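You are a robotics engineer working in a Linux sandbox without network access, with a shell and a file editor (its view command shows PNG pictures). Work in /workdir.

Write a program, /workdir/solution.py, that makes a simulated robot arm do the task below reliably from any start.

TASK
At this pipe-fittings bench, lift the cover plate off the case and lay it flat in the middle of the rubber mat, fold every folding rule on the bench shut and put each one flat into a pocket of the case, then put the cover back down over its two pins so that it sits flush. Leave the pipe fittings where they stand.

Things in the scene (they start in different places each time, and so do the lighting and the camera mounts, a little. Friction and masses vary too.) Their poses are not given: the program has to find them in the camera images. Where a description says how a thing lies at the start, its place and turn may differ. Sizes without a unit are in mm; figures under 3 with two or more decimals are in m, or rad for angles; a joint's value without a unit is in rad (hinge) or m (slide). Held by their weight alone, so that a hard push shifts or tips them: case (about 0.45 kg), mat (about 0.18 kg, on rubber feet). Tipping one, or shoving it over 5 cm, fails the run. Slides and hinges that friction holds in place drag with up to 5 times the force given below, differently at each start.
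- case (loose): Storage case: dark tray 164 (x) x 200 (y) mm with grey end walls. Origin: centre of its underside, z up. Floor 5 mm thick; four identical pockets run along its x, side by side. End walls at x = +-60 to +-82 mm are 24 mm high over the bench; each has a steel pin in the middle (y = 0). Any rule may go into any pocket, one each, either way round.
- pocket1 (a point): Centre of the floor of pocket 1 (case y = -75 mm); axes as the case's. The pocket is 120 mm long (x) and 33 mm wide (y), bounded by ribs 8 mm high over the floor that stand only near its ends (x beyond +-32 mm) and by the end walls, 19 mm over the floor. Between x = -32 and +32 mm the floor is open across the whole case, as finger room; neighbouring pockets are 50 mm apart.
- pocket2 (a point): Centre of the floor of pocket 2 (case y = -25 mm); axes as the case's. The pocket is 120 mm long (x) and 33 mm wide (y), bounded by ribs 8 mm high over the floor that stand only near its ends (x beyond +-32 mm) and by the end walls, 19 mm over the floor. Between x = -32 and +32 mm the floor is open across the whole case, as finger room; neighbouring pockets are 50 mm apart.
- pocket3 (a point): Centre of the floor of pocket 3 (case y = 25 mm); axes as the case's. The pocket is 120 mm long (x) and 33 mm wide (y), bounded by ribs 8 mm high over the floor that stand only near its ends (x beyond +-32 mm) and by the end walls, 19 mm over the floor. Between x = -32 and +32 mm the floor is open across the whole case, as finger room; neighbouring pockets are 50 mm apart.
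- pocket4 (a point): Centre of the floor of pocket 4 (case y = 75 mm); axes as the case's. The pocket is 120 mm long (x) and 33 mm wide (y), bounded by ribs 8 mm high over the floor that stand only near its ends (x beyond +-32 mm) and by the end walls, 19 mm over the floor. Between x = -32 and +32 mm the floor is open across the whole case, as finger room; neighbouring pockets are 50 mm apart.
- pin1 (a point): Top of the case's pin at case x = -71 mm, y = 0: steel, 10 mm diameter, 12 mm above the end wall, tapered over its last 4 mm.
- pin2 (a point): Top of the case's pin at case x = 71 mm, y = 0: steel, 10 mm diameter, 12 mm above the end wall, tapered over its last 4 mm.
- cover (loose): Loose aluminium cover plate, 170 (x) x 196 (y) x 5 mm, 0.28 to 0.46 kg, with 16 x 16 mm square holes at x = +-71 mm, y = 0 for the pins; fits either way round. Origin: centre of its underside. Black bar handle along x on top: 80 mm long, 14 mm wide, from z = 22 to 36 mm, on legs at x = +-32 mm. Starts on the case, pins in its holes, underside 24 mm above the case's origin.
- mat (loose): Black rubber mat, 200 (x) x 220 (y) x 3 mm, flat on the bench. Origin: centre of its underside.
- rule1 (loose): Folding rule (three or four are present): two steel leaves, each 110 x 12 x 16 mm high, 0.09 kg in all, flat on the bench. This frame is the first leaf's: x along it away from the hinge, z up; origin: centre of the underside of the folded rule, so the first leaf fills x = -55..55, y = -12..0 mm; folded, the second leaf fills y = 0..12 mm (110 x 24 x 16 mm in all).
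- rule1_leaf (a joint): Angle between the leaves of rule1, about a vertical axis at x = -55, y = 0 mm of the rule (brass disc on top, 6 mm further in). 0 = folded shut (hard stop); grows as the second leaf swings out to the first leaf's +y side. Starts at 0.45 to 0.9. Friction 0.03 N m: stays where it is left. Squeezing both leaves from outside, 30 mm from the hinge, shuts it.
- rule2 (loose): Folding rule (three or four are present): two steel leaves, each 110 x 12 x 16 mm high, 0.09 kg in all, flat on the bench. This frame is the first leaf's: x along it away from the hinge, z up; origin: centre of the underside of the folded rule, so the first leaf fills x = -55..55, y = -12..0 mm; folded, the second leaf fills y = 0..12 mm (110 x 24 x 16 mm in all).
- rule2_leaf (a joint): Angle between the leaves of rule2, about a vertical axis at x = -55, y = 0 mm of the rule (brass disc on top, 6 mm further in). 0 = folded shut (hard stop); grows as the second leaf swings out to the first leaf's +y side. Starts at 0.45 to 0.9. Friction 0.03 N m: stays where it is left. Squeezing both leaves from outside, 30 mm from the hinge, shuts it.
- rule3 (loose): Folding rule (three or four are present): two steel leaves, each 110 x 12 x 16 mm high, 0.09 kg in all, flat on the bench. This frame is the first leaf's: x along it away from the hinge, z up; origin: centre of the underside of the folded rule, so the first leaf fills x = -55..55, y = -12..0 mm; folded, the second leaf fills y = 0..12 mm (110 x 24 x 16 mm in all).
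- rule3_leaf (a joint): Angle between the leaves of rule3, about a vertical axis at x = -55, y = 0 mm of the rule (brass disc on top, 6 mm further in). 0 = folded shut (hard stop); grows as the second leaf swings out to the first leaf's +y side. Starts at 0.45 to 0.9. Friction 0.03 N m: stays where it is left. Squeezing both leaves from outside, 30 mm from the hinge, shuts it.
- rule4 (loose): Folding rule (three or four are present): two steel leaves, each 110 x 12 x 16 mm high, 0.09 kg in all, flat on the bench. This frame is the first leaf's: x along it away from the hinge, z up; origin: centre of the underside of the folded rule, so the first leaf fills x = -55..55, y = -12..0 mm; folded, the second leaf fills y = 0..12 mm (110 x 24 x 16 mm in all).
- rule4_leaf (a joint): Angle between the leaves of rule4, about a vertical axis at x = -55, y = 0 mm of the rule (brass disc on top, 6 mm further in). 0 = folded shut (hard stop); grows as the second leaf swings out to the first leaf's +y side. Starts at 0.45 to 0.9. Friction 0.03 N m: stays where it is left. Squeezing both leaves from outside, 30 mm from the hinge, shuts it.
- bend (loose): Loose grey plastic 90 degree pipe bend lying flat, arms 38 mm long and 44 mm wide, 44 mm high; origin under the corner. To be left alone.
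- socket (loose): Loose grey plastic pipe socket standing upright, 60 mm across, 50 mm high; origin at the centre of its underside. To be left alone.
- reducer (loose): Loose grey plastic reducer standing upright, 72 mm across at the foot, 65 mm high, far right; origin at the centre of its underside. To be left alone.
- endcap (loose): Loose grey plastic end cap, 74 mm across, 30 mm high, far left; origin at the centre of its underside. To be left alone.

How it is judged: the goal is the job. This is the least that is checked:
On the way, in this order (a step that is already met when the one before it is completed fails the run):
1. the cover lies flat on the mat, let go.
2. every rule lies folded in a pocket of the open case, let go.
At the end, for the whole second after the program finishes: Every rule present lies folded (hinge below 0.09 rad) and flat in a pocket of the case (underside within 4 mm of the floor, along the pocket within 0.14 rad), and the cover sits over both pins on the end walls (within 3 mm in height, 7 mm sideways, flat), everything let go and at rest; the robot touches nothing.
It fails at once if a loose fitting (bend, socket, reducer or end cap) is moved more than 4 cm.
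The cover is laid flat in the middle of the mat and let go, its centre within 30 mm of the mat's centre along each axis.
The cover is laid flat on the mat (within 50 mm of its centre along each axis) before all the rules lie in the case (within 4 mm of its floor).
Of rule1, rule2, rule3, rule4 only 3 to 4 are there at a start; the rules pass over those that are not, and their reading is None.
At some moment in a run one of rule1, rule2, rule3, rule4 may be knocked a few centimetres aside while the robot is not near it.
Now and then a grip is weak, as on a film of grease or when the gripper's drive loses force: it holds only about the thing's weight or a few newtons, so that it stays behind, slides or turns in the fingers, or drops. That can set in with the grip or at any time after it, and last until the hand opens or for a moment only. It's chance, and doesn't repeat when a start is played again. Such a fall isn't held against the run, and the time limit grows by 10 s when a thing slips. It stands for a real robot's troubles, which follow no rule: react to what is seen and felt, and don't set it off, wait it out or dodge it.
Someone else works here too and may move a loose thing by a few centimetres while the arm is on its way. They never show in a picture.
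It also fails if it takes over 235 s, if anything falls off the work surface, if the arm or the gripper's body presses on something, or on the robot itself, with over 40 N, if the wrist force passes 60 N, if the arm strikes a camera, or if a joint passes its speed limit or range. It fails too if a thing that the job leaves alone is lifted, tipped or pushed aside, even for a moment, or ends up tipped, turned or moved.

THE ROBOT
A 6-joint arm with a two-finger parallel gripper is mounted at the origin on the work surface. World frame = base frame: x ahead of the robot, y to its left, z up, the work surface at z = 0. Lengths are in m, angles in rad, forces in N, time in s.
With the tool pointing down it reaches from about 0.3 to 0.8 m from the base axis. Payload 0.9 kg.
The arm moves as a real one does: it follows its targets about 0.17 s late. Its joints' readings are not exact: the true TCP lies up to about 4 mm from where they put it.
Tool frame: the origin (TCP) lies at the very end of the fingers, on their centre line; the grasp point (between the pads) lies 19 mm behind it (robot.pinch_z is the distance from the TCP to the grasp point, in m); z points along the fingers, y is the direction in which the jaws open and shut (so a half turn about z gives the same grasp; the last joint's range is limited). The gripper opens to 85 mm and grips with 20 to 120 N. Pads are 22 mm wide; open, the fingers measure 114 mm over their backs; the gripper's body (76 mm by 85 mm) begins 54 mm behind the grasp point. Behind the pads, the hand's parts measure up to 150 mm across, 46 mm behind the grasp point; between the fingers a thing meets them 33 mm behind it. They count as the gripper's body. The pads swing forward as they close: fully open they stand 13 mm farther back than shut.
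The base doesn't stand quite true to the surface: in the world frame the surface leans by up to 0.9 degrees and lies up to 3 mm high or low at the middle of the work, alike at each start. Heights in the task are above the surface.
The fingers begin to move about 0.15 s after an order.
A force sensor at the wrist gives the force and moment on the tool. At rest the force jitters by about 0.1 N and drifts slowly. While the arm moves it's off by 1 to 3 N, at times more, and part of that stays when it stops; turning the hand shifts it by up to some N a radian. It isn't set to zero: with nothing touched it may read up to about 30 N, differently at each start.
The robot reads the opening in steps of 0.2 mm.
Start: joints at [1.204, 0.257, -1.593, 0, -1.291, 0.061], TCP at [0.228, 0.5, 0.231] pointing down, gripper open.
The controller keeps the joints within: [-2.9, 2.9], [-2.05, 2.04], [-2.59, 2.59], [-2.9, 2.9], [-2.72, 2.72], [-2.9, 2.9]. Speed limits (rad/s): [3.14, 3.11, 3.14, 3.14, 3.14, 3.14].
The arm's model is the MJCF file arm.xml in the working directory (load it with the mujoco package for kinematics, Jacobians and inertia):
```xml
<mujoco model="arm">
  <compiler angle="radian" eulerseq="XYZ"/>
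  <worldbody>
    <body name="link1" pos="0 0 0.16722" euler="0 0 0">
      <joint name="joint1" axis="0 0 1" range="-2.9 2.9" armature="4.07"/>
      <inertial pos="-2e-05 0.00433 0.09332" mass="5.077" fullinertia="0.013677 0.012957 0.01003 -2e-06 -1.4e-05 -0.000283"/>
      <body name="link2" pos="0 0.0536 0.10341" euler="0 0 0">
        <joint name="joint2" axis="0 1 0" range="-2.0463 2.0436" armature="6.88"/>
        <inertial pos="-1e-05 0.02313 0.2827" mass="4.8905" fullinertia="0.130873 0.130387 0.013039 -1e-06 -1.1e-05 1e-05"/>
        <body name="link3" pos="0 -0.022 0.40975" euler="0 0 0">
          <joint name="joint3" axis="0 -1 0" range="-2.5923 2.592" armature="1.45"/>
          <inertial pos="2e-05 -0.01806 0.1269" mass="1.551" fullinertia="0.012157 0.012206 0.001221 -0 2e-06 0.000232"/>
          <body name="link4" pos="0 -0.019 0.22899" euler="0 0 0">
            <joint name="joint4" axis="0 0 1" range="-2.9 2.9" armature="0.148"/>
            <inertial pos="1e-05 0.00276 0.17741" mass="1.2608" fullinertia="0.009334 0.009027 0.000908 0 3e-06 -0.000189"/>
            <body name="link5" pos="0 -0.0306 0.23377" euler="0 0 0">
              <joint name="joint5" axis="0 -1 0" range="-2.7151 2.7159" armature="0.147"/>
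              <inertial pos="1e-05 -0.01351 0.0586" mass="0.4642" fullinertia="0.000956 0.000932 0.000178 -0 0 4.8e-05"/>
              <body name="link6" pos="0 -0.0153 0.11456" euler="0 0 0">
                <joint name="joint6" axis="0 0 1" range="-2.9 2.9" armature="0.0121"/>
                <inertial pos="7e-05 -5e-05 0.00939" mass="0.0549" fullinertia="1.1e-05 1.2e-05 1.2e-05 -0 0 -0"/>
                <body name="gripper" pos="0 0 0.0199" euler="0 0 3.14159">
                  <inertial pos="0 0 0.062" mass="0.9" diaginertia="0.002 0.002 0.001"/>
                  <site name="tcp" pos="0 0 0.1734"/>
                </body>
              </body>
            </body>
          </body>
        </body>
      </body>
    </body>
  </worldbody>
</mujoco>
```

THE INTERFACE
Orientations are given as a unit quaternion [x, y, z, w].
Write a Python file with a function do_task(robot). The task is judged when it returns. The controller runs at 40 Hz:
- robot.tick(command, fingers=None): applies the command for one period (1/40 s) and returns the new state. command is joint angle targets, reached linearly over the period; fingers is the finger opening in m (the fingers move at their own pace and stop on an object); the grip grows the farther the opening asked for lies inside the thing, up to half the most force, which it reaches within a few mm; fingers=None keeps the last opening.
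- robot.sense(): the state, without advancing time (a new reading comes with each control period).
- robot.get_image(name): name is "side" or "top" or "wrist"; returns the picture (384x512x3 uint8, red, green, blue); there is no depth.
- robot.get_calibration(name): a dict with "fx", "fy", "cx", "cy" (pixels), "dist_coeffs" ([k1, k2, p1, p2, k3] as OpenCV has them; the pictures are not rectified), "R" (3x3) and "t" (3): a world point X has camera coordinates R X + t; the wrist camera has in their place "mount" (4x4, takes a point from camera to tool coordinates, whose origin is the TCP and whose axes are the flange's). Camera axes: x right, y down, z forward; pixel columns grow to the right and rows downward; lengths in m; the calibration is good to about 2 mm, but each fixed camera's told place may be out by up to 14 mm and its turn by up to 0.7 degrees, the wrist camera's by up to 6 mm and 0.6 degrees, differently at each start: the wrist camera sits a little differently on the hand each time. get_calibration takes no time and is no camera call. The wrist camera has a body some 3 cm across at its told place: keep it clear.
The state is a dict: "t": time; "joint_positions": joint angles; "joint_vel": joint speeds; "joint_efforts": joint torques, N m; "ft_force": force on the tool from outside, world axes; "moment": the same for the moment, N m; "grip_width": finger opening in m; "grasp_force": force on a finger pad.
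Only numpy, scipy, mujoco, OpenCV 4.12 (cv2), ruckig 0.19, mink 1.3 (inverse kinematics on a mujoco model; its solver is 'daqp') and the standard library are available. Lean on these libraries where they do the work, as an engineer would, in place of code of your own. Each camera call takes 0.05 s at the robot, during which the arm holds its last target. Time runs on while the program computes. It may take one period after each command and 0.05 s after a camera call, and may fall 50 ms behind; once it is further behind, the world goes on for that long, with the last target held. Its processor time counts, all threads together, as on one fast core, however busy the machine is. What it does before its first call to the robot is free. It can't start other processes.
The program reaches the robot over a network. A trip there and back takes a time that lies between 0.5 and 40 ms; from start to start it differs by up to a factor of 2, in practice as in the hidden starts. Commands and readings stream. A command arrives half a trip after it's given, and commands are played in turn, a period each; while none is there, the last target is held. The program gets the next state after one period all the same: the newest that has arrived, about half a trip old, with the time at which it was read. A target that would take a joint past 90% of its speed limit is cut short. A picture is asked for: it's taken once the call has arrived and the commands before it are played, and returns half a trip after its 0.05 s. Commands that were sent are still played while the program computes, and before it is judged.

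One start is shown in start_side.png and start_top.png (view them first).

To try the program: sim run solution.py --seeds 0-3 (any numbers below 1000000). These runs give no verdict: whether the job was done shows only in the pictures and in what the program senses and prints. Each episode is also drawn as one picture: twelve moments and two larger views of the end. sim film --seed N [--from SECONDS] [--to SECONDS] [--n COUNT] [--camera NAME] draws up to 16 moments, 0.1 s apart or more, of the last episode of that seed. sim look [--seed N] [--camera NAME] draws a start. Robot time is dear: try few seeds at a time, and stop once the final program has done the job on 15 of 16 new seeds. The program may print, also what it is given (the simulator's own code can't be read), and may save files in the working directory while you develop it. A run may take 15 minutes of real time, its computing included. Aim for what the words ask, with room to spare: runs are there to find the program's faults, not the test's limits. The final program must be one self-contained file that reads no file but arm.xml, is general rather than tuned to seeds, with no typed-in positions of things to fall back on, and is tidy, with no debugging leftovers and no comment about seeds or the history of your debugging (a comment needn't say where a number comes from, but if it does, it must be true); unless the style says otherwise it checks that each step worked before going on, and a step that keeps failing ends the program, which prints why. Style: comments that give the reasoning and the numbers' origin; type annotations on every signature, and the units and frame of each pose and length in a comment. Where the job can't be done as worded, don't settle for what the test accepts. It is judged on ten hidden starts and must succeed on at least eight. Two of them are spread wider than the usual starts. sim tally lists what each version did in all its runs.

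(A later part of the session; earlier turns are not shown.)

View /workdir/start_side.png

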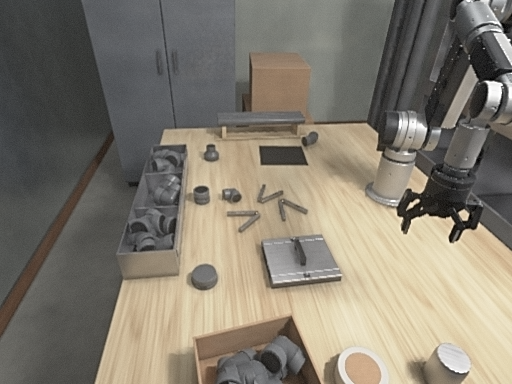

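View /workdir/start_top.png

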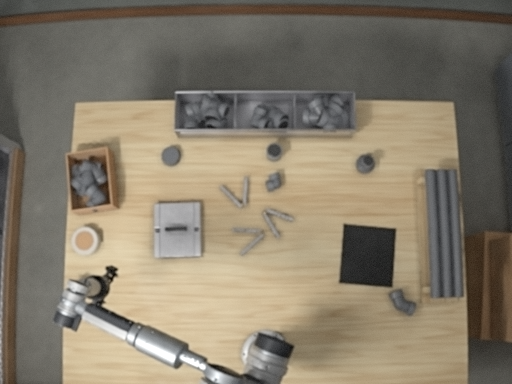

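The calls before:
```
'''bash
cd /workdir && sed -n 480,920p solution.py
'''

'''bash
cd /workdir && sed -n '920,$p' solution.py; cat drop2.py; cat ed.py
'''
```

```text
    # The cover may have fallen and turned; the case and the mat are only ever nudged.
    turns = np.radians(np.arange(-90, 91, 3) if slab.shiny else np.arange(-30, 31, 3))
    return plan.match_slab(slab, plan.shiny() if slab.shiny else plan.dull(), yaw_of(guess) + turns)


def find_slab(view: View, slab: Slab, guess: Array) -> Array | None:
    """Exact pose of a slab that lies within about 10 cm of a guessed pose, or None."""
    return fit_slab(view, slab, rough_slab(view, slab, guess), slab.spread)


def fit_rule(view: View, guess: Rule, spread: Array, tracking: bool = False) -> Rule | None:
    """A rule that lies within about 8 px of a guess, or None.

    Its ends have to show, lest the marks be matched 1 cm out; but not when tracking a rule
    that was measured a moment ago, as from close by an end can be all but invisible.
    """
    (left, kinds), (right, _) = (leaf_marks(side, guess.angle > 0.15) for side in (1, -1))

    def model(params: Array, _: View) -> Array:
        pose, angle = guess.pose @ transform(params), guess.angle + params[6]
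        return np.vstack([apply(pose @ leaf_pose(1, angle), left),
                          apply(pose @ leaf_pose(-1, angle), right)])

    fit = fit_edges([view], model, np.tile(kinds, 2), np.r_[spread, 0.05], (8.0, 6.0, 4.0, 2.0),
                    25, [ALONG_Y] if tracking else [])
    if fit is None:
        return None
    step, support = fit
    return Rule(guess.pose @ transform(step), guess.angle + step[6], support)


def best_rule(view: View, guess: Rule, spread: Array) -> Rule | None:
    """The best fit of a rule whose guess may be up to 22 mm out along its length, or None.

    A folded rule also fits fairly well when a mark or two out, so the first fit will not do.
    """
    best = None
    for shifts in ((0.0, -0.005, 0.005, -0.010, 0.010), (-0.015, 0.015, -0.020, 0.020)):  # m
        if best is None or best.support < 0.95:
            fits = [fit_rule(view, Rule(guess.pose @ flat_pose(along, 0, 0), guess.angle), spread)
                    for along in shifts]
            best = max(filter(None, [best, *fits]), key=lambda rule: rule.support, default=None)
    return best


def resting_poses(pose: Array, camera: Array) -> Iterator[tuple[Array, Array]]:
    """Ways for a rule to lie and look to a camera as it does at a pose, each with its spread.

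    Flat comes first; after a fall an end, or all of it, may be on a wall, a rib or a rule.
    """
    yield pose, LYING_FLAT
    sight = camera[:3, 3] - pose[:3, 3]
    for rise, pitch in ((0.005, 0.0), (0.010, 0.15), (0.010, -0.15), (0.020, 0.0)):  # m, rad
        raised = flat_pose(*sight * rise / sight[2]) @ pose @ transform((0, 0, 0, 0, pitch, 0))
        yield raised, LYING_ANYHOW * (1, 1, 1, 0.2, 1, 1)  # too narrow for a roll to be measured


# ------------------------------------------------------------------------------- the arm


def pad_retreat(opening: float) -> float:
    """How far (m) the fingertips stand behind the TCP: they swing on an arc as they open."""
    return PAD_RETREAT * (opening / FULL_OPENING) ** 2


class Arm:
    """Straight-line moves with the tool pointing down, the fingers, and the wrist camera."""

    def __init__(self, robot: Any) -> None:
        self.model = mujoco.MjModel.from_xml_path("arm.xml")
        self.kinematics = mink.Configuration(self.model)
        self.reach_task = mink.FrameTask("tcp", "site", position_cost=1.0, orientation_cost=0.3)
        self.robot = robot
        self.state = robot.sense()
        self.joints = np.array(self.state["joint_positions"])  # rad, as last commanded
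        start = self.tool()
        self.goal = np.r_[start[:3, 3], yaw_of(start)]
        self.opening = FULL_OPENING  # m, as last commanded
        self.lens = robot.get_calibration("wrist")
        self.mount = np.array(self.lens["mount"])  # camera frame to tool frame, m
        self.held_width: float | None = None  # m, while something is gripped
        self.lost_at: Array | None = None  # tool pose at which the grip last ran empty
        self.deadline = TIME_LIMIT  # s

    def tool(self) -> Array:
        """Pose of the tool in the world by the newest joint readings."""
        self.kinematics.update(np.array(self.state["joint_positions"]))
        return self.kinematics.get_transform_frame_to_world("tcp", "site").as_matrix()

    def tick(self) -> None:
        """Send the present targets for one period, and watch the grip and the clock."""
        self.state = self.robot.tick(self.joints, self.opening)
        if self.held_width is not None and self.state["grip_width"] < self.held_width - 0.005:
            self.held_width, self.lost_at = None, self.tool()
            self.deadline += SLIP_ALLOWANCE
        if self.state["t"] > self.deadline:
            raise TaskFailed("the time is up")

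    def wait(self, duration: float) -> None:
        """Hold still for a duration (s)."""
        for _ in range(round(duration / PERIOD)):
            self.tick()

    def step(self, goal: Array) -> None:
        """Command a nearby goal, over several periods if a joint would run too fast."""
        self.kinematics.update(self.joints)
        self.reach_task.set_target(mink.SE3.from_matrix(tool_pose(goal)))
        for _ in range(8):
            velocity = mink.solve_ik(self.kinematics, [self.reach_task], 1.0, "daqp", 1e-6)
            self.kinematics.integrate_inplace(velocity, 1.0)
            if abs(self.reach_task.compute_error(self.kinematics)).max() < 5e-5:
                break
        else:
            raise TaskFailed(f"the arm cannot reach {np.round(goal, 3)}")
        start, end = self.joints, self.kinematics.q
        periods = 1 + int(abs(end - start).max() / (2.5 * PERIOD))  # 80% of the speed limit
        self.goal = np.array(goal, float)
        for self.joints in np.linspace(start, end, periods + 1)[1:]:
            self.tick()

    def check_grip(self) -> None:
        """Raise Dropped if the fingers have run empty since they gripped."""
        if self.lost_at is not None:
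            raise Dropped

    def move(self, *goals: Sequence[float], speed: float = 0.5) -> None:
        """Run through goals at up to speed (m/s), rounding the corners by a few mm."""
        origin = previous = self.goal
        legs, begin, end = [], 0.0, 0.0
        for goal in map(np.array, goals):
            delta, previous = goal - previous, goal
            # A leg is measured in seconds at full speed (1.7 rad/s for the yaw), which it
            # reaches in about half a second.
            span = max(np.linalg.norm(delta[:3]) / speed, abs(delta[3]) / 1.7, 1e-4)
            request, profile = InputParameter(1), Trajectory(1)
            request.target_position = [span]
            request.max_velocity, request.max_acceleration, request.max_jerk = [1.0], [3.0], [18.0]
            Ruckig(1).calculate(request, profile)
            legs.append((begin, profile, delta / span))
            end = max(end, begin + profile.duration)
            begin += max(profile.duration - 0.25, profile.duration / 2)
        clock, pace = 0.0, 1.0
        while clock < end and pace > 0:
            clock += pace * PERIOD
            self.step(origin + sum(
                rate * profile.at_time(np.clip(clock - begin, 0, profile.duration))[0][0]
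                for begin, profile, rate in legs))
            if self.lost_at is not None:
                pace -= PERIOD / 0.3  # brake along the path in 0.3 s
        self.check_grip()

    def above(self, z: float) -> Array:
        """The present goal at another height (m, world)."""
        return np.r_[self.goal[:2], z, self.goal[3]]

    def travel(self, goal: Array, height: float, speed: float = 0.5) -> None:
        """Go to a goal, moving sideways only at or above a height (m, world)."""
        rise = [self.above(height)] if self.goal[2] < height else []
        over = [np.r_[goal[:2], height, goal[3]]] if goal[2] < height else []
        self.move(*rise, *over, goal, speed=speed)

    def settle(self) -> None:
        """Wait until the lagging arm is near its goal and creeps at under 5 mm/s."""
        target, past = tool_pose(self.goal), []
        for _ in range(round(1.5 / PERIOD)):
            self.tick()
            # A point out by the camera shows an error of yaw as well.
            past.append(apply(self.tool(), (0.1, 0, 0)))
            if (len(past) > 3 and np.linalg.norm(past[-1] - past[-4]) < 0.005 * 3 * PERIOD
                    and np.linalg.norm(past[-1] - apply(target, (0.1, 0, 0))) < 0.0015):
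                break
        self.check_grip()

    def lower(self, z: float, speed: float = CREEP) -> bool:
        """Go straight down to z (m, world) at speed (m/s); stop and say so on a contact."""
        self.settle()
        unloaded = np.array(self.state["ft_force"])
        lag = round(0.25 / PERIOD)  # periods to keep feeling after the last command
        while lag:
            lag -= self.goal[2] <= z
            self.step(self.above(max(z, self.goal[2] - speed * PERIOD)))
            self.check_grip()
            push = self.state["ft_force"] - unloaded
            if push[2] > CONTACT_FORCE or np.linalg.norm(push) > 2.5 * CONTACT_FORCE:
                self.step(self.above(self.tool()[2, 3]))
                return True
        return False

    def fingers(self, opening: float) -> float:
        """Order an opening (m), wait for the fingers to stop, and return their width (m)."""
        self.opening = opening
        self.wait(0.25)  # they only begin to move after 0.15 s
        for _ in range(round(1.5 / PERIOD)):
            before = self.state["grip_width"]
            self.wait(3 * PERIOD)
            if abs(self.state["grip_width"] - before) < 0.0005:
                break
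        return self.state["grip_width"]

    def grip(self, width: float) -> bool:
        """Close on a thing of a width (m); say whether it is held firmly."""
        closed = self.fingers(0.0)
        # A full grip flexes the fingers, so that they read up to 3 mm short.
        if -0.0055 < closed - width < 0.003 and self.state["grasp_force"] > FIRM_GRIP:
            self.held_width = closed
        return self.held_width is not None

    def lift(self, rise: float) -> bool:
        """Raise the held thing gently by rise (m); if the grip weakens, put it back and say so."""
        start = self.goal[2]
        self.move(self.above(start + rise), speed=0.04)
        if self.state["grasp_force"] > FIRM_GRIP:
            return True
        print("The grip is weak.")
        self.lower(start)
        return False

    def release(self, opening: float) -> None:
        """Let go, to an opening (m)."""
        self.held_width = self.lost_at = None
        self.fingers(opening)

    def aim(self, point: Sequence[float], yaw: float) -> Array:
        """Goal at a point (m, world) with the tool along yaw (rad), whichever way round is handier."""
        twists = yaw + np.pi * np.arange(-3, 4) - np.arctan2(point[1], point[0])
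        # The twist is the last joint's angle, to within 0.12 rad; its limit is 2.9 rad.
        twists = twists[abs(twists) < 2.65]
        yaws = twists + np.arctan2(point[1], point[0])
        return np.r_[point, yaws[np.argmin(abs(yaws - self.goal[3]) + 0.3 * abs(twists))]]

    def look(self) -> View:
        """A wrist picture taken at rest, with the fingers left out."""
        self.settle()
        image = self.robot.get_image("wrist")
        self.state = self.robot.sense()
        tool = self.tool()
        view = View(image, self.lens, tool @ self.mount)
        # Pads and links as they show in wrist pictures, generously (m, tool frame).
        inner = self.state["grip_width"] / 2
        tip = -pad_retreat(2 * inner)
        for side in (1, -1):
            knuckle = corners((0.015, 0.011), tip - 0.038, 0, side * (inner + 0.010))
            for other in (corners((0.011, 0.007), tip, 0, side * (inner + 0.006)),
                          corners((0.020, 0.025), -0.066, 0, side * (inner / 2 + 0.030))):
                view.hide(apply(tool, np.vstack([knuckle, other])))
        view.hide(apply(tool, corners((0.025, 0.035), -0.079)))  # the palm
        return view


# ------------------------------------------------------------------------------- the job


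def outward_goal(pose: Array, ahead: float, z: float) -> Array:
    """Goal at height z (m, world) along a slab's x axis, ahead (m) of its centre.

    The camera points away from the middle of the bench: the last joint is then well within
    its range at both ends of the bench, and backing off leads away from the stores there.
    """
    bearing = np.arctan2(pose[1, 3], pose[0, 3])
    outward = bearing + np.sign(bearing) * 0.8
    yaw = outward + half_turn_wrap(yaw_of(pose) - outward)
    return np.r_[pose[:2, 3] + ahead * np.array([np.cos(yaw), np.sin(yaw)]), z, yaw]


def peering_goal(slab: Slab, pose: Array, z: float) -> Array:
    """Goal at height z (m, world) at which 15 mm of a slab's far end shows past the held cover."""
    return outward_goal(pose, slab.half[0] - COVER_HALF[0] - 0.015, z)


def goal_for(target: Array, held: Array, yaw: float) -> Array:
    """Goal near yaw (rad) that puts a thing (held: its pose in the tool frame) on a target pose."""
    hanging = tool_pose(np.zeros(4)) @ held
    yaw += half_turn_wrap(yaw_of(target) - yaw_of(hanging) - yaw)
    return np.r_[target[:3, 3] - apply(flat_pose(0, 0, 0, yaw), hanging[:3, 3]), yaw]


def sag(held: Array, half: Sequence[float]) -> float:
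    """How far (m) the lowest corner of a held thing (pose in the tool frame) hangs below its centre."""
    return float(abs(held[2, :2]) @ half)


@dataclass
class Grasp:
    frame: Array  # in the rule's frame (m): on the underside between the pads, y across them
    opening: float  # m, while the fingers come down

    def footprint(self) -> tuple[float, float]:
        """Half sizes (m, along the frame's x and y) of what the fingers take up or sweep."""
        return PAD_HALF, self.opening / 2 + FINGER_THICKNESS


def squeezes(rule: Rule, distances: Sequence[float]) -> list[Grasp]:
    """Grasps over both leaves at distances (m) from the hinge: with 7 mm play a side, then 4."""
    grasps = [Grasp(flat_pose(distance - LEAF_LENGTH / 2, 0, 0),
                    rule.width_at(distance + PAD_HALF) + 2 * play)
              for play in (0.007, 0.004) for distance in distances]
    return [grasp for grasp in grasps if grasp.opening <= FULL_OPENING]


def roomiest(rule: Rule, grasps: Sequence[Grasp], obstacles: Array) -> Grasp | None:
    """The first grasp with ample room from the obstacles (m, world), or the best that fits."""
    def room(grasp: Grasp) -> float:
        local = apply(np.linalg.inv(levelled(rule.pose @ grasp.frame)), obstacles)
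        outside = np.maximum(abs(local[:, :2]) - grasp.footprint(), 0)
        return np.linalg.norm(outside, axis=1).min(initial=0.010)  # m; 10 mm is ample

    return max((grasp for grasp in grasps if room(grasp) > 0.003), key=room, default=None)


def way_out(rule: Rule, grasp: Grasp, obstacles: Array) -> Array | None:
    """The 5 cm shift (m, world) that takes a held rule furthest from the obstacles (m, world)."""
    fingers = apply(rule.pose @ grasp.frame, corners(grasp.footprint(), 0.0))
    body = np.vstack([outline(part)[:, 0, :2] for part in (*rule.leaves(), fingers)])
    nearest = KDTree(obstacles[:, :2])
    best, way = 0.0, None
    for heading in np.radians(np.arange(0, 360, 15)):
        shift = 0.05 * np.array([np.cos(heading), np.sin(heading), 0.0])
        rooms = [nearest.query(body + share * shift[:2])[0].min() for share in np.linspace(0, 1, 8)]
        radius = np.hypot(*(rule.pose[:3, 3] + shift)[:2])
        if (min(rooms[1:]) > min(rooms[0], 0.006) and sum(rooms) > best
                and REACH[0] + 0.05 < radius < REACH[1] - 0.05):
            best, way = sum(rooms), shift
    return way


class Job:
    """The steps of the task and what is known about the bench."""

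    def __init__(self, robot: Any) -> None:
        self.arm = Arm(robot)
        self.cover, self.mat = self.overview()  # poses
        self.case = self.cover @ flat_pose(0, 0, -WALL_TOP)  # pose
        self.filled: set[float] = set()  # y (m, case frame) of the pockets with a rule in them
        self.refusals: list[float] = []  # the same, once each time a rule would not go in
        self.clear_spot = self.case  # pose on the bench that a rule was last taken from

    def run(self) -> None:
        self.calibrate()
        self.move_cover(MAT)
        self.pack_rules()
        self.cover = self.locate(COVER, self.cover)
        self.move_cover(CASE)
        self.arm.wait(0.3)

    def bench_height(self) -> float:
        """Height (m, world) of the bench between the case and the mat."""
        return (self.case[2, 3] + self.mat[2, 3]) / 2

    # --- finding the large things

    def overview(self) -> tuple[Array, Array]:
        """Poses of the cover and the mat by the top camera, good to about 3 cm."""
        lens = self.arm.robot.get_calibration("top")
        to_camera = np.eye(4)
        to_camera[:3, :3], to_camera[:3, 3] = lens["R"], lens["t"]
        view = View(self.arm.robot.get_image("top"), lens, np.linalg.inv(to_camera))
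        yaws = np.radians(np.arange(0, 180, 5))
        # The part of the bench within the arm's reach.
        high, low = (Plan([view], (0.5, 0.0), (0.32, 0.64), z, 0.004)
                     for z in (WALL_TOP + COVER_TOP, MAT_TOP))
        cover = high.match_slab(COVER, high.shiny(), yaws)
        others = ~low.inside(apply(cover, corners(COVER_HALF, 0.0)), 0.01)
        return cover, low.match_slab(MAT, low.dull(0.6) * others, yaws)

    def locate(self, slab: Slab, guess: Array) -> Array:
        """Look down on a slab with the empty hand and return its pose."""
        self.arm.opening = FULL_OPENING
        height = 0.15  # m over the slab: it then fills half the picture
        for _ in range(5):
            self.arm.travel(outward_goal(guess, 0.015, guess[2, 3] + height), 0.12)
            view = self.arm.look()
            pose = find_slab(view, slab, guess)
            if pose is None:
                height = min(height + 0.05, 0.28)
            elif gap(pose, guess) > 0.04:  # partly out of the picture
                guess = pose
            else:
                return pose
        raise TaskFailed(f"cannot find the {slab.name}")

    # --- calibration

    def calibrate(self) -> None:
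        """Correct the wrist camera's mount: as told, it is out by more than the pins' play."""
        from_the_top = self.cover
        for _ in range(3):
            if self.calibrate_by_turning() and self.calibrate_by_touch():
                # The top camera is out by much the same at the mat as at the cover.
                self.mat[:3, 3] += np.clip((self.cover - from_the_top)[:3, 3], -0.025, 0.025)
                self.case = levelled(self.cover) @ flat_pose(0, 0, -WALL_TOP)
                return
            self.cover = self.locate(COVER, self.cover)
        raise TaskFailed("cannot calibrate the wrist camera on the cover")

    def calibrate_by_turning(self) -> bool:
        """Find the mount with which the cover stays put as the hand turns above it."""
        arm, views = self.arm, []
        for turn, height in ((2.6, 0.19), (1.3, 0.18), (0.0, 0.14)):  # rad, m over the cover
            goal = outward_goal(self.cover, 0.0, self.cover[2, 3] + height)
            goal[3] -= turn * np.sign(goal[3] - np.arctan2(goal[1], goal[0]))
            arm.travel(goal, 0.12)
            views.append(arm.look())
            pose = find_slab(views[-1], COVER, self.cover)
            if pose is None:
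                return False
            self.cover = pose

        def shifted(params: Array) -> Array:
            """The mount, moved along the tool's x and y (m) and turned about itself (rad)."""
            return flat_pose(*params[6:8], 0) @ arm.mount @ transform(np.r_[0, 0, 0, params[8:]])

        def model(params: Array, view: View) -> Array:
            # Moving the camera looks the same as moving the cover the opposite way.
            error = view.camera @ np.linalg.inv(shifted(params)) @ arm.mount
            pose = error @ np.linalg.inv(view.camera) @ self.cover @ transform(params)
            return apply(pose, COVER.edges)

        spread = np.r_[LYING_FLAT, 0.005, 0.005, 0.008, 0.008, 0.008]
        fit = fit_edges(views, model, kinds_of(COVER.edges), spread, (24.0, 16.0, *REACHES), 60)
        if fit is None or abs(fit[0][6:8]).max() > 0.009:  # 6 mm at most, unless it was moved
            return False
        arm.mount, self.cover = shifted(fit[0]), self.cover @ transform(fit[0])
        return True

    def calibrate_by_touch(self) -> bool:
        """Turning cannot show the camera's height over the fingertips: tap the handle for that."""
        arm = self.arm
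        seen = apply(self.cover, (0, 0, HANDLE_TOP))
        arm.opening = 0.0
        arm.move(np.r_[seen + (0, 0, 0.012), arm.goal[3]], speed=0.3)
        touched = arm.lower(seen[2] - 0.010, 0.008)
        error = arm.goal[2] - seen[2]
        arm.move(arm.above(arm.goal[2] + 0.008))
        if touched:
            arm.mount[2, 3] -= error
            self.cover[2, 3] += error
        return touched

    # --- the cover

    def move_cover(self, onto: Slab) -> None:
```

```text
    def move_cover(self, onto: Slab) -> None:
        """Put the cover, which has just been located, on the mat or the case."""
        for _ in range(6):
            try:
                held = self.pick_cover()
                if held is not None:
                    self.put_cover(held, onto)
            except Dropped:
                print("The cover slipped out of the fingers.")
                self.cover = flat_pose(*self.arm.lost_at[:2, 3], self.bench_height() + 0.01,
                                       yaw_of(self.arm.lost_at))
                self.arm.release(FULL_OPENING)
            self.cover = self.locate(COVER, self.cover)
            if self.cover_is_on(onto):
                return
        raise TaskFailed(f"cannot get the cover onto the {onto.name}")

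    def cover_is_on(self, onto: Slab) -> bool:
        """Whether the cover, as just located, lies properly on the mat or the case."""
        base = self.mat if onto is MAT else self.case
        if gap(self.cover, base) > 0.06:
            return False
        if onto is MAT:  # its rim shows round the cover, so a late nudge is noticed too
            view = self.arm.look()
            view.hide(apply(self.cover, box(np.add(COVER_HALF, 0.002), COVER_TOP)))
            found = find_slab(view, MAT, base)
            base = self.mat = base if found is None else found
        offset = np.linalg.inv(levelled(base)) @ self.cover
        # Resting on even one pin it would be 6 mm high in the middle and lean by 0.08 rad.
        aside, askew = (0.012, 0.15) if onto is MAT else (0.006, 0.06)  # m, rad
        return (abs(offset[:2, 3]).max() < aside and abs(offset[2, 3] - onto.top) < 0.004
                and abs(half_turn_wrap(yaw_of(offset))) < askew and tilt_of(offset) < 0.05)

    def pick_cover(self) -> Array | None:
        """Grip the handle; return the cover's pose in the tool frame, or None if that failed."""
        arm = self.arm
        arm.opening = 0.045
        hover = outward_goal(self.cover, 0.0, 0.0)
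        hover[:3] = apply(self.cover, (0, 0, HANDLE_TOP)) + (0, 0, 0.010)
        arm.travel(hover, hover[2], 0.35)
        pose = fit_slab(arm.look(), COVER, self.cover, LYING_FLAT)
        if pose is None or gap(pose, self.cover) > 0.008:
            return None
        # 17 mm below the bar's middle the fingertips clear the plate by 7 mm.
        grasp = apply(pose, (0, 0, HANDLE_MIDDLE)) - (0, 0, 0.017)
        arm.move(np.r_[grasp[:2], hover[2], hover[3] + half_turn_wrap(yaw_of(pose) - hover[3])])
        if not arm.lower(grasp[2], 0.04) and arm.grip(0.014):
            held = self.centred(pose)
            if arm.lift(0.014):  # straight off the 12 mm pins
                return held
        arm.release(0.045)
        return None

    def centred(self, pose: Array) -> Array:
        """Pose in the tool frame of a thing just gripped: the pads centre and square it."""
        seen = np.linalg.inv(self.arm.tool()) @ pose
        x_axis = seen[:3, 0] * (1, 0, 1) / np.hypot(seen[0, 0], seen[2, 0])
        y_axis = np.array([0.0, -np.sign(x_axis[0]), 0.0])
        held = np.eye(4)
        held[:3] = np.c_[x_axis, y_axis, np.cross(x_axis, y_axis), seen[:3, 3] * (1, 0, 1)]
        return held

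    def put_cover(self, held: Array, onto: Slab) -> None:
        """Carry the cover (held: its pose in the tool frame) over and let it go on its target."""
        arm = self.arm
        height = self.bench_height() + CARRY_HEIGHT + held[2, 3] + sag(held, COVER_HALF)
        goal = peering_goal(onto, self.mat if onto is MAT else self.case, height)
        # Swing round close to the base, where a fall would land on the bare bench.
        route = [arm.above(height)]
        if abs(goal[1] - arm.goal[1]) > 0.3:
            for share in (0.25, 0.75):
                x, y, _, yaw = arm.goal + share * (goal - arm.goal)
                route.append((min(x, 0.32), y, height, yaw))
        arm.move(*route, goal, speed=0.4)

        for _ in range(3):
            base, held, sure = self.sight_past_cover(onto, held, height)
            seat = goal_for(base @ flat_pose(0, 0, onto.top), held, arm.goal[3])
            # Creep from 4 mm above the pins; over the mat that is a margin for a wrong height.
            start = seat[2] + PIN_TOP - WALL_TOP + sag(held, COVER_HALF) + 0.004
            start = min(start, height) if sure else height
            arm.travel(np.r_[seat[:2], start, seat[3]], min(height, start + 0.015), 0.2)
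            arm.lower(seat[2] - 0.004)
            if arm.goal[2] < seat[2] + sag(held, COVER_HALF) + 0.003 or not sure:
                break
            print("The cover touched down too early.")
        self.cover = arm.tool() @ held
        arm.release(0.045)

    def sight_past_cover(self, slab: Slab, held: Array, height: float) -> tuple[Array, Array, bool]:
        """Pose of the mat or the case, the cover's in the tool frame, and whether that was seen.

        The cover leaves only a strip at the top of the picture free. The hand, at a height
        (m, world), shifts until the slab's far end lies in that strip.
        """
        arm = self.arm
        guess = last_seen = self.mat if slab is MAT else self.case
        blurry_looks = 0
        for _ in range(10):
            arm.travel(peering_goal(slab, guess, height), height, 0.3)
            view = arm.look()
            seen = self.cover_in_hand(view, held)
            held = held if seen is None else seen
            view.hide(apply(arm.tool() @ held, box(np.add(COVER_HALF, 0.001), COVER_TOP)))
            rough = rough_slab(view, slab, guess)
            pose = fit_slab(view, slab, rough, slab.spread)
            blurry_looks += pose is None and gap(rough, guess) < 0.005
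            if pose is None and blurry_looks > 2:  # in place, but too dim for the exact fit
                pose = last_seen if gap(rough, last_seen) < 0.004 else rough
            if pose is None:  # the end is not in the strip; the rough match shows which way it is
                shift = (rough - guess)[:2, 3] * min(1.0, 0.025 / max(gap(rough, guess), 1e-6))
                turn = np.clip(half_turn_wrap(yaw_of(rough) - yaw_of(guess)), -0.06, 0.06)
                guess = flat_pose(*guess[:2, 3] + shift, guess[2, 3], yaw_of(guess) + turn)
            elif gap(pose, guess) > 0.012:
                guess = pose
            else:
                if slab is MAT:
                    self.mat = pose
                else:
                    self.case = pose
                return pose, held, seen is not None
            if gap(guess, last_seen) > 0.1:  # far more than a nudge: it is something else
                guess = last_seen
        raise TaskFailed(f"cannot see the {slab.name} past the cover")

    def cover_in_hand(self, view: View, held: Array) -> Array | None:
        """The cover's pose in the tool frame now, given the last one; None if it is not seen."""
        tool = self.arm.tool()
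        bar = flat_pose(0, 0, HANDLE_MIDDLE)
        # In a weak grip it may have slid down the pads (m) or swung about the bar (rad).
        for pitch in (0.0, 0.1, -0.1, 0.2, -0.2, 0.3, -0.3):
            for slide in (0.0, 0.006, 0.012, 0.018):
                swung = held @ bar @ transform((0, 0, -slide, 0, pitch, 0)) @ np.linalg.inv(bar)
                # From a wrong start, stray edges can bear out a good part of it.
                pose = fit_slab(view, COVER, tool @ swung, IN_THE_FINGERS, support=0.92)
                if pose is not None:
                    return np.linalg.inv(tool) @ pose
        return None

    # --- the rules

    def pack_rules(self) -> None:
        """Pack rules until the case is full or the bench shows no more of them."""
        expected = FEWEST_RULES
        for _ in range(4):
            packed_before, rules_met = len(self.filled), 0
            # Nearest the case first, so that none is carried over another.
            for guess in sorted(self.survey(), key=lambda rule: gap(rule.pose, self.case)):
                if len(self.filled) < len(POCKET_YS):
                    rules_met += self.pack(guess)
            if not rules_met and len(self.filled) >= expected:
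                return
            if not packed_before:
                expected = max(expected, rules_met)
            self.check_pockets()
            if len(self.filled) == len(POCKET_YS):
                return
        raise TaskFailed(f"only {len(self.filled)} of at least {expected} rules are in the case")

    def check_pockets(self) -> None:
        """Look over the whole case and note which pockets hold a rule, folded and flat."""
        seen: set[float] = set()
        for ahead, height in ((0.015, 0.13), (0.035, 0.16)):  # m; twice, in case of glare
            self.arm.opening = FULL_OPENING
            self.arm.travel(outward_goal(self.case, ahead, self.case[2, 3] + height), 0.12)
            view = self.arm.look()
            self.track_case(view)
            for y in set(POCKET_YS) - seen:
                rule = best_rule(view, Rule(self.case @ flat_pose(0, y, FLOOR_TOP), 0.0), LYING_FLAT)
                if rule is not None and self.pocket_of(rule) == y:
                    seen.add(y)
            if seen >= self.filled:
                break
        self.filled = seen

    def track_case(self, view: View) -> bool:
        """Update the case's pose from a view; say whether it was found."""
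        found = find_slab(view, CASE, self.case)
        self.case = self.case if found is None else found
        return found is not None

    def survey(self) -> list[Rule]:
        """Rules on the bench, from overlapping pictures of all that the arm can reach."""
        arm, views = self.arm, []
        arm.opening = FULL_OPENING
        side = np.sign(arm.goal[1])
        # A zigzag (m, world), so that each picture shows what the fingers hide in the last.
        for x, y in ((0.66, 0.27), (0.55, 0.14), (0.68, 0.0), (0.55, -0.14), (0.66, -0.27)):
            arm.travel(np.array([x, side * y, 0.32, 0.0]), 0.12, 0.6)
            views.append(arm.look())
        plan = Plan(views, (0.53, 0.0), (0.28, 0.5), self.bench_height() + RULE_TOP, 0.0035)
        on_case = plan.inside(apply(self.case, corners(CASE_HALF, 0.0)), 0.01)
        return plan.match_rules(self.rule_evidence(plan) * ~on_case)

    def pack(self, guess: Rule) -> bool:
        """Look at a rule and do the next thing it needs, until it lies in a pocket.

        A rule that gets lost or is boxed in is left to the next survey. Returns whether
        there was a rule at all.
        """
        for looks in range(9):
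            sighting = self.sight_rule(guess)
            if sighting is None:
                if looks and self.on_case(guess.pose, 0.0):
                    packed = len(self.filled)
                    self.check_pockets()
                    if len(self.filled) <= packed:  # the next one could be driven into it
                        raise TaskFailed("a rule is lost on the case, or has turned over there")
                return looks > 0
            rule, obstacles = sighting
            pocket = self.pocket_of(rule)
            if pocket is not None:
                self.filled.add(pocket)
                return True
            try:
                guess = self.handle_rule(rule, obstacles)
            except Dropped:
                print("A rule slipped out of the fingers.")
                lost_at = self.arm.lost_at
                guess = Rule(flat_pose(*lost_at[:2, 3], self.bench_height(), yaw_of(lost_at)), 0.0)
                self.arm.release(0.036)
            if guess is None:
                return True
        raise TaskFailed("a rule keeps failing to go into a pocket")

    def on_case(self, pose: Array, margin: float) -> bool:
        """Whether a pose's origin lies over the case or within margin (m) of it."""
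        local = apply(np.linalg.inv(self.case), pose[:3, 3])
        return bool((abs(local[:2]) < np.add(CASE_HALF, margin)).all())

    def pocket_of(self, rule: Rule) -> float | None:
        """y (m, case frame) of the pocket that a rule lies in, folded and flat, or None."""
        tops = apply(np.linalg.inv(self.case), np.vstack(rule.leaves()))
        # Between the ribs and walls there is only the floor to lie on; a rib is 8 mm higher.
        if abs(tops[:, 2].mean() - FLOOR_TOP - RULE_TOP) > 0.005 or abs(rule.angle) > 0.06:
            return None
        for y in POCKET_YS:
            if (abs(tops[:, :2] - (0, y)) < np.add(POCKET_HALF, 0.002)).all():
                return y
        return None

    def sight_rule(self, guess: Rule) -> tuple[Rule, Array] | None:
        """The unpacked rule nearest a guess, and points (n, 3; m, world) on the things round it."""
        arm = self.arm
        height = 0.11  # m over the rule
        while height < 0.2:
            point = guess.pose[:3, 3] + (0, 0, height)
            point[:2] *= np.clip(np.hypot(*point[:2]), *REACH) / np.hypot(*point[:2])
            arm.travel(arm.aim(point, yaw_of(guess.pose)), self.bench_height() + 0.09)
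            view = arm.look()
            if self.on_case(guess.pose, 0.06):
                self.track_case(view)
            plan = Plan([view], guess.pose[:2, 3], (0.17, 0.17), guess.pose[2, 3] + RULE_TOP, 0.002)
            rule = self.nearest_rule(view, plan, guess)
            if rule is None:  # step back for a wider view
                height += 0.04
                arm.opening = FULL_OPENING
            elif gap(rule.pose, guess.pose) > 0.035:  # centre it, to see all round it
                guess, height = rule, height + 0.005
            else:
                return rule, plan.obstacles(rule)
        return None

    def nearest_rule(self, view: View, plan: Plan, guess: Rule) -> Rule | None:
        """The unpacked rule in a view that is nearest a guess, fitted exactly, or None."""
        # The guess itself is a start too, should the rough match miss the rule there.
        starts = [(gap(match.pose, guess.pose), match)
                  for match in plan.match_rules(self.rule_evidence(plan))] + [(0.02, guess)]
        for distance, start in sorted(starts, key=lambda entry: entry[0]):
            if distance > 0.1:  # further than it can have been knocked
                break
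            fits = []
            for pose, spread in resting_poses(start.pose, view.camera):
                rule = best_rule(view, Rule(pose, start.angle), spread)
                if rule is not None and rule.lowest() > self.bench_height() - 0.009:  # it leans
                    fits.append(rule)
                    if rule.support > 0.92:
                        break
            best = max(fits, key=lambda rule: rule.support, default=None)
            if best is not None and self.pocket_of(best) not in self.filled:
                return best
        return None

    def rule_evidence(self, plan: Plan) -> Array:
        """How much each cell of a plan looks like a rule (0...1)."""
        evidence = plan.grey - plan.bulky(0.05)  # without the round fittings and the bins
        evidence[plan.inside(apply(self.mat, corners(MAT_HALF, 0.0)), 0.003)] = 0
        case = plan.inside(apply(self.case, corners(CASE_HALF, 0.0)), 0.003) & plan.seen
        floor = plan.inside(apply(self.case, corners((POCKET_HALF[0], CASE_HALF[1]), 0.0))) & case
        # All is neutral on the case, but steel is brighter than the floor or wall round it.
        for part in (floor, case & ~floor):
            if part.any():
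                ratio = plan.light[part] / np.percentile(plan.light[part], 40)
                evidence[part] = plan.grey[part] * np.clip((ratio - 1.1) / 0.3, 0, 1)
        return evidence

    def handle_rule(self, rule: Rule, obstacles: Array) -> Rule | None:
        """Fold a rule, or carry it to a pocket if it is folded; return where it should be now."""
        arm = self.arm
        on_case = self.on_case(rule.pose, 0.01)
        is_open = rule.angle > 0.2  # less than that is shut by the grip that lifts it
        # It is lifted close to its middle, where the pocket has finger room.
        distances = (0.030, 0.022, 0.014, 0.038) if is_open else (0.055, 0.047, 0.063)
        # On the case everything looks like an obstacle, and the hand goes by touch.
        grasp = roomiest(rule, squeezes(rule, distances), obstacles[:0] if on_case else obstacles)
        if grasp is None:
            return self.pull_clear(rule, obstacles)
        reached = self.straddle(rule, grasp)
        if reached is None:
            return rule
        if is_open:
            # Only just past shut, lest the pads, swinging forward, press it on the bench.
            arm.fingers(2 * LEAF_WIDTH - 0.0015)
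            arm.release(0.038)
            return Rule(reached.pose @ flat_pose(-0.006, 0, 0), 0.0)  # it creeps back as it shuts
        if arm.grip(2 * LEAF_WIDTH):
            held = self.centred(reached.pose)
            if not on_case:
                self.clear_spot = levelled(reached.pose)
            if arm.lift(0.020 if on_case else 0.006):
                return self.put_rule(held)
        arm.release(grasp.opening)
        return Rule(reached.pose, 0.0)

    def straddle(self, rule: Rule, grasp: Grasp) -> Rule | None:
        """Lower the open fingers round a rule; return it as last seen, or None if that failed."""
        arm = self.arm

        def goal_at(pose: Array) -> Array:
            """Shut fingertips 4 mm over the underside: they then hold 12 of the rule's 16 mm."""
            return arm.aim(apply(pose @ grasp.frame, (0, 0, 0.004)), yaw_of(pose @ grasp.frame))

        arm.opening = grasp.opening
        top = max(leaf[:, 2].max() for leaf in rule.leaves())
        if self.on_case(rule.pose, 0.04):
            top = max(top, self.case[2, 3] + PIN_TOP)
        hover = goal_at(rule.pose)
        hover[2] = top + 0.007 - pad_retreat(grasp.opening)
        arm.travel(hover, hover[2] + 0.06, 0.35)
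        close_up = fit_rule(arm.look(), rule, LYING_FLAT * (1, 1, 0.4, 1, 1, 1), tracking=True)
        if close_up is None or gap(close_up.pose, rule.pose) > 0.005:
            return None
        goal = goal_at(close_up.pose)
        arm.move(np.r_[goal[:2], hover[2], hover[3] + half_turn_wrap(goal[3] - hover[3])])
        if arm.lower(goal[2], 0.015):
            arm.move(arm.above(arm.goal[2] + 0.002))
            if arm.goal[2] > goal[2] + 0.009:  # on top of something, not beside the rule
                return None
        return close_up

    def pull_clear(self, rule: Rule, obstacles: Array) -> Rule | None:
        """Take a boxed-in rule wherever the fingers fit and move it 5 cm into the open."""
        print("A rule has no room beside it and is moved clear.")
        arm = self.arm
        if rule.angle > 0.4:  # one finger fits between the leaves
            grasps = [Grasp(leaf_pose(side, rule.angle) @ flat_pose(x, side * LEAF_WIDTH / 2, 0),
                            LEAF_WIDTH + 0.010) for x in (0.080, 0.095) for side in (1, -1)]
            width = LEAF_WIDTH
        else:
            grasps, width = squeezes(rule, (0.035, 0.075, 0.015, 0.095)), 2 * LEAF_WIDTH
        grasp = roomiest(rule, grasps, obstacles)
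        shift = None if grasp is None else way_out(rule, grasp, obstacles)
        if shift is None:
            return None
        if self.straddle(rule, grasp) is None:
            return rule
        floor = arm.goal[2]
        if arm.grip(width) and arm.lift(0.005):
            arm.move(arm.goal + np.r_[shift, 0.0], speed=0.1)
            arm.lower(floor - 0.001)
            rule = Rule(flat_pose(*shift) @ rule.pose, rule.angle)
        arm.release(grasp.opening)
        return rule

    def put_rule(self, held: Array) -> Rule:
        """Lay a rule (held: its pose in the tool frame) in a free pocket; return where it is."""
        arm = self.arm
        half = (LEAF_LENGTH / 2, LEAF_WIDTH)
        y = min(set(POCKET_YS) - self.filled, key=lambda y: (self.refusals.count(y), y))
        in_pocket = flat_pose(0, y, FLOOR_TOP)
        height = self.bench_height() + CARRY_HEIGHT + held[2, 3] + sag(held, half)
        hover = height - CARRY_HEIGHT + PIN_TOP + 0.018
        for attempt in range(4):
            pocket = self.case @ in_pocket
            goal = arm.aim(np.r_[pocket[:2, 3], hover], yaw_of(pocket))
            arm.travel(goal, hover if attempt else height, 0.4)
            view = arm.look()
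            tool = arm.tool()
            rule = fit_rule(view, Rule(tool @ held, 0.0), IN_THE_FINGERS, tracking=True)
            if rule is None:
                break
            held = np.linalg.inv(tool) @ rule.pose
            if sag(held, half) > 0.007 or abs(held[0, 3]) > 0.016:  # the pads would meet the ribs
                break
            view.hide(apply(rule.pose, box(np.add(half, 0.002), RULE_TOP)))
            if not self.track_case(view):
                hover += 0.04
                continue
            if gap(self.case @ in_pocket, pocket) > 0.012:  # it was moved: look again from above it
                continue
            seat = goal_for(self.case @ in_pocket, held, arm.goal[3])
            start = seat + (0, 0, WALL_TOP - FLOOR_TOP + sag(held, half) + 0.003, 0)
            arm.travel(start, min(hover, start[2] + 0.025), 0.25)
            arm.lower(seat[2] - 0.002)
            if arm.goal[2] < seat[2] + sag(held, half) + 0.004:  # half a rib's height
                return self.let_go_of_rule(held)
            print("A rule touched down above the pocket's floor.")
            self.refusals.append(y)
            if attempt:
                break
        print("A rule goes back on the bench for a new grip.")
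        # If it could not be seen it may hang by half its length; the hand creeps from there.
        hanging = 0.06 if rule is None else held[2, 3] + sag(held, half) + 0.015
        spot = arm.aim(self.clear_spot[:3, 3] + (0, 0, hanging), yaw_of(self.clear_spot))
        arm.travel(spot, height + 0.035, 0.3)
        arm.lower(self.clear_spot[2, 3] + 0.002, 0.015)
        return self.let_go_of_rule(held)

    def let_go_of_rule(self, held: Array) -> Rule:
        """Release a rule (held: its pose in the tool frame) and return where it should lie."""
        arm = self.arm
        rule = Rule(levelled(arm.tool() @ held), 0.0)
        arm.release(0.032)  # 4 mm a side leaves the fingers 7 mm from the next pocket's rule
        arm.move(arm.above(arm.goal[2] + 0.016), speed=0.06)
        arm.opening = 0.05
        return rule


def do_task(robot: Any) -> None:
    """Do the whole job; if a step keeps failing, stop and print why."""
    try:
        job = Job(robot)
        job.run()
        print(f"Done: {len(job.filled)} rules are packed and the cover is back on.")
    except TaskFailed as failure:
        print(f"Stopped: {failure}.")
exec(open('drop.py').read())
def pack_rules(s):
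    g=sorted(s.survey(),key=lambda r:so.gap(r.pose,s.case))[0]
    k=int(s.arm.lens['fx']*10); a=k*1.7; d=lambda a:so.flat_pose(.035*np.cos(a),.035*np.sin(a),0,.1*np.sin(3*a))
    s.case=s.case@d(a); print(s.pack(g),s.filled); s.case=s.case@d(a+2)
so.Job.pack_rules=pack_rules
class Ed:
    def __enter__(s): s.s=open('solution.py').read(); return s
    def __exit__(s,t,*a):
        if t is None: open('solution.py','w').write(s.s)
    def __call__(s,a,b):
        assert s.s.count(a)==1,(s.s.count(a),a)
        s.s=s.s.replace(a,b)
    def between(s,a,z,b):
        assert s.s.count(a)==1,(s.s.count(a),a)
        i=s.s.index(a); j=s.s.index(z,i); s.s=s.s[:i]+b+s.s[j:]
```

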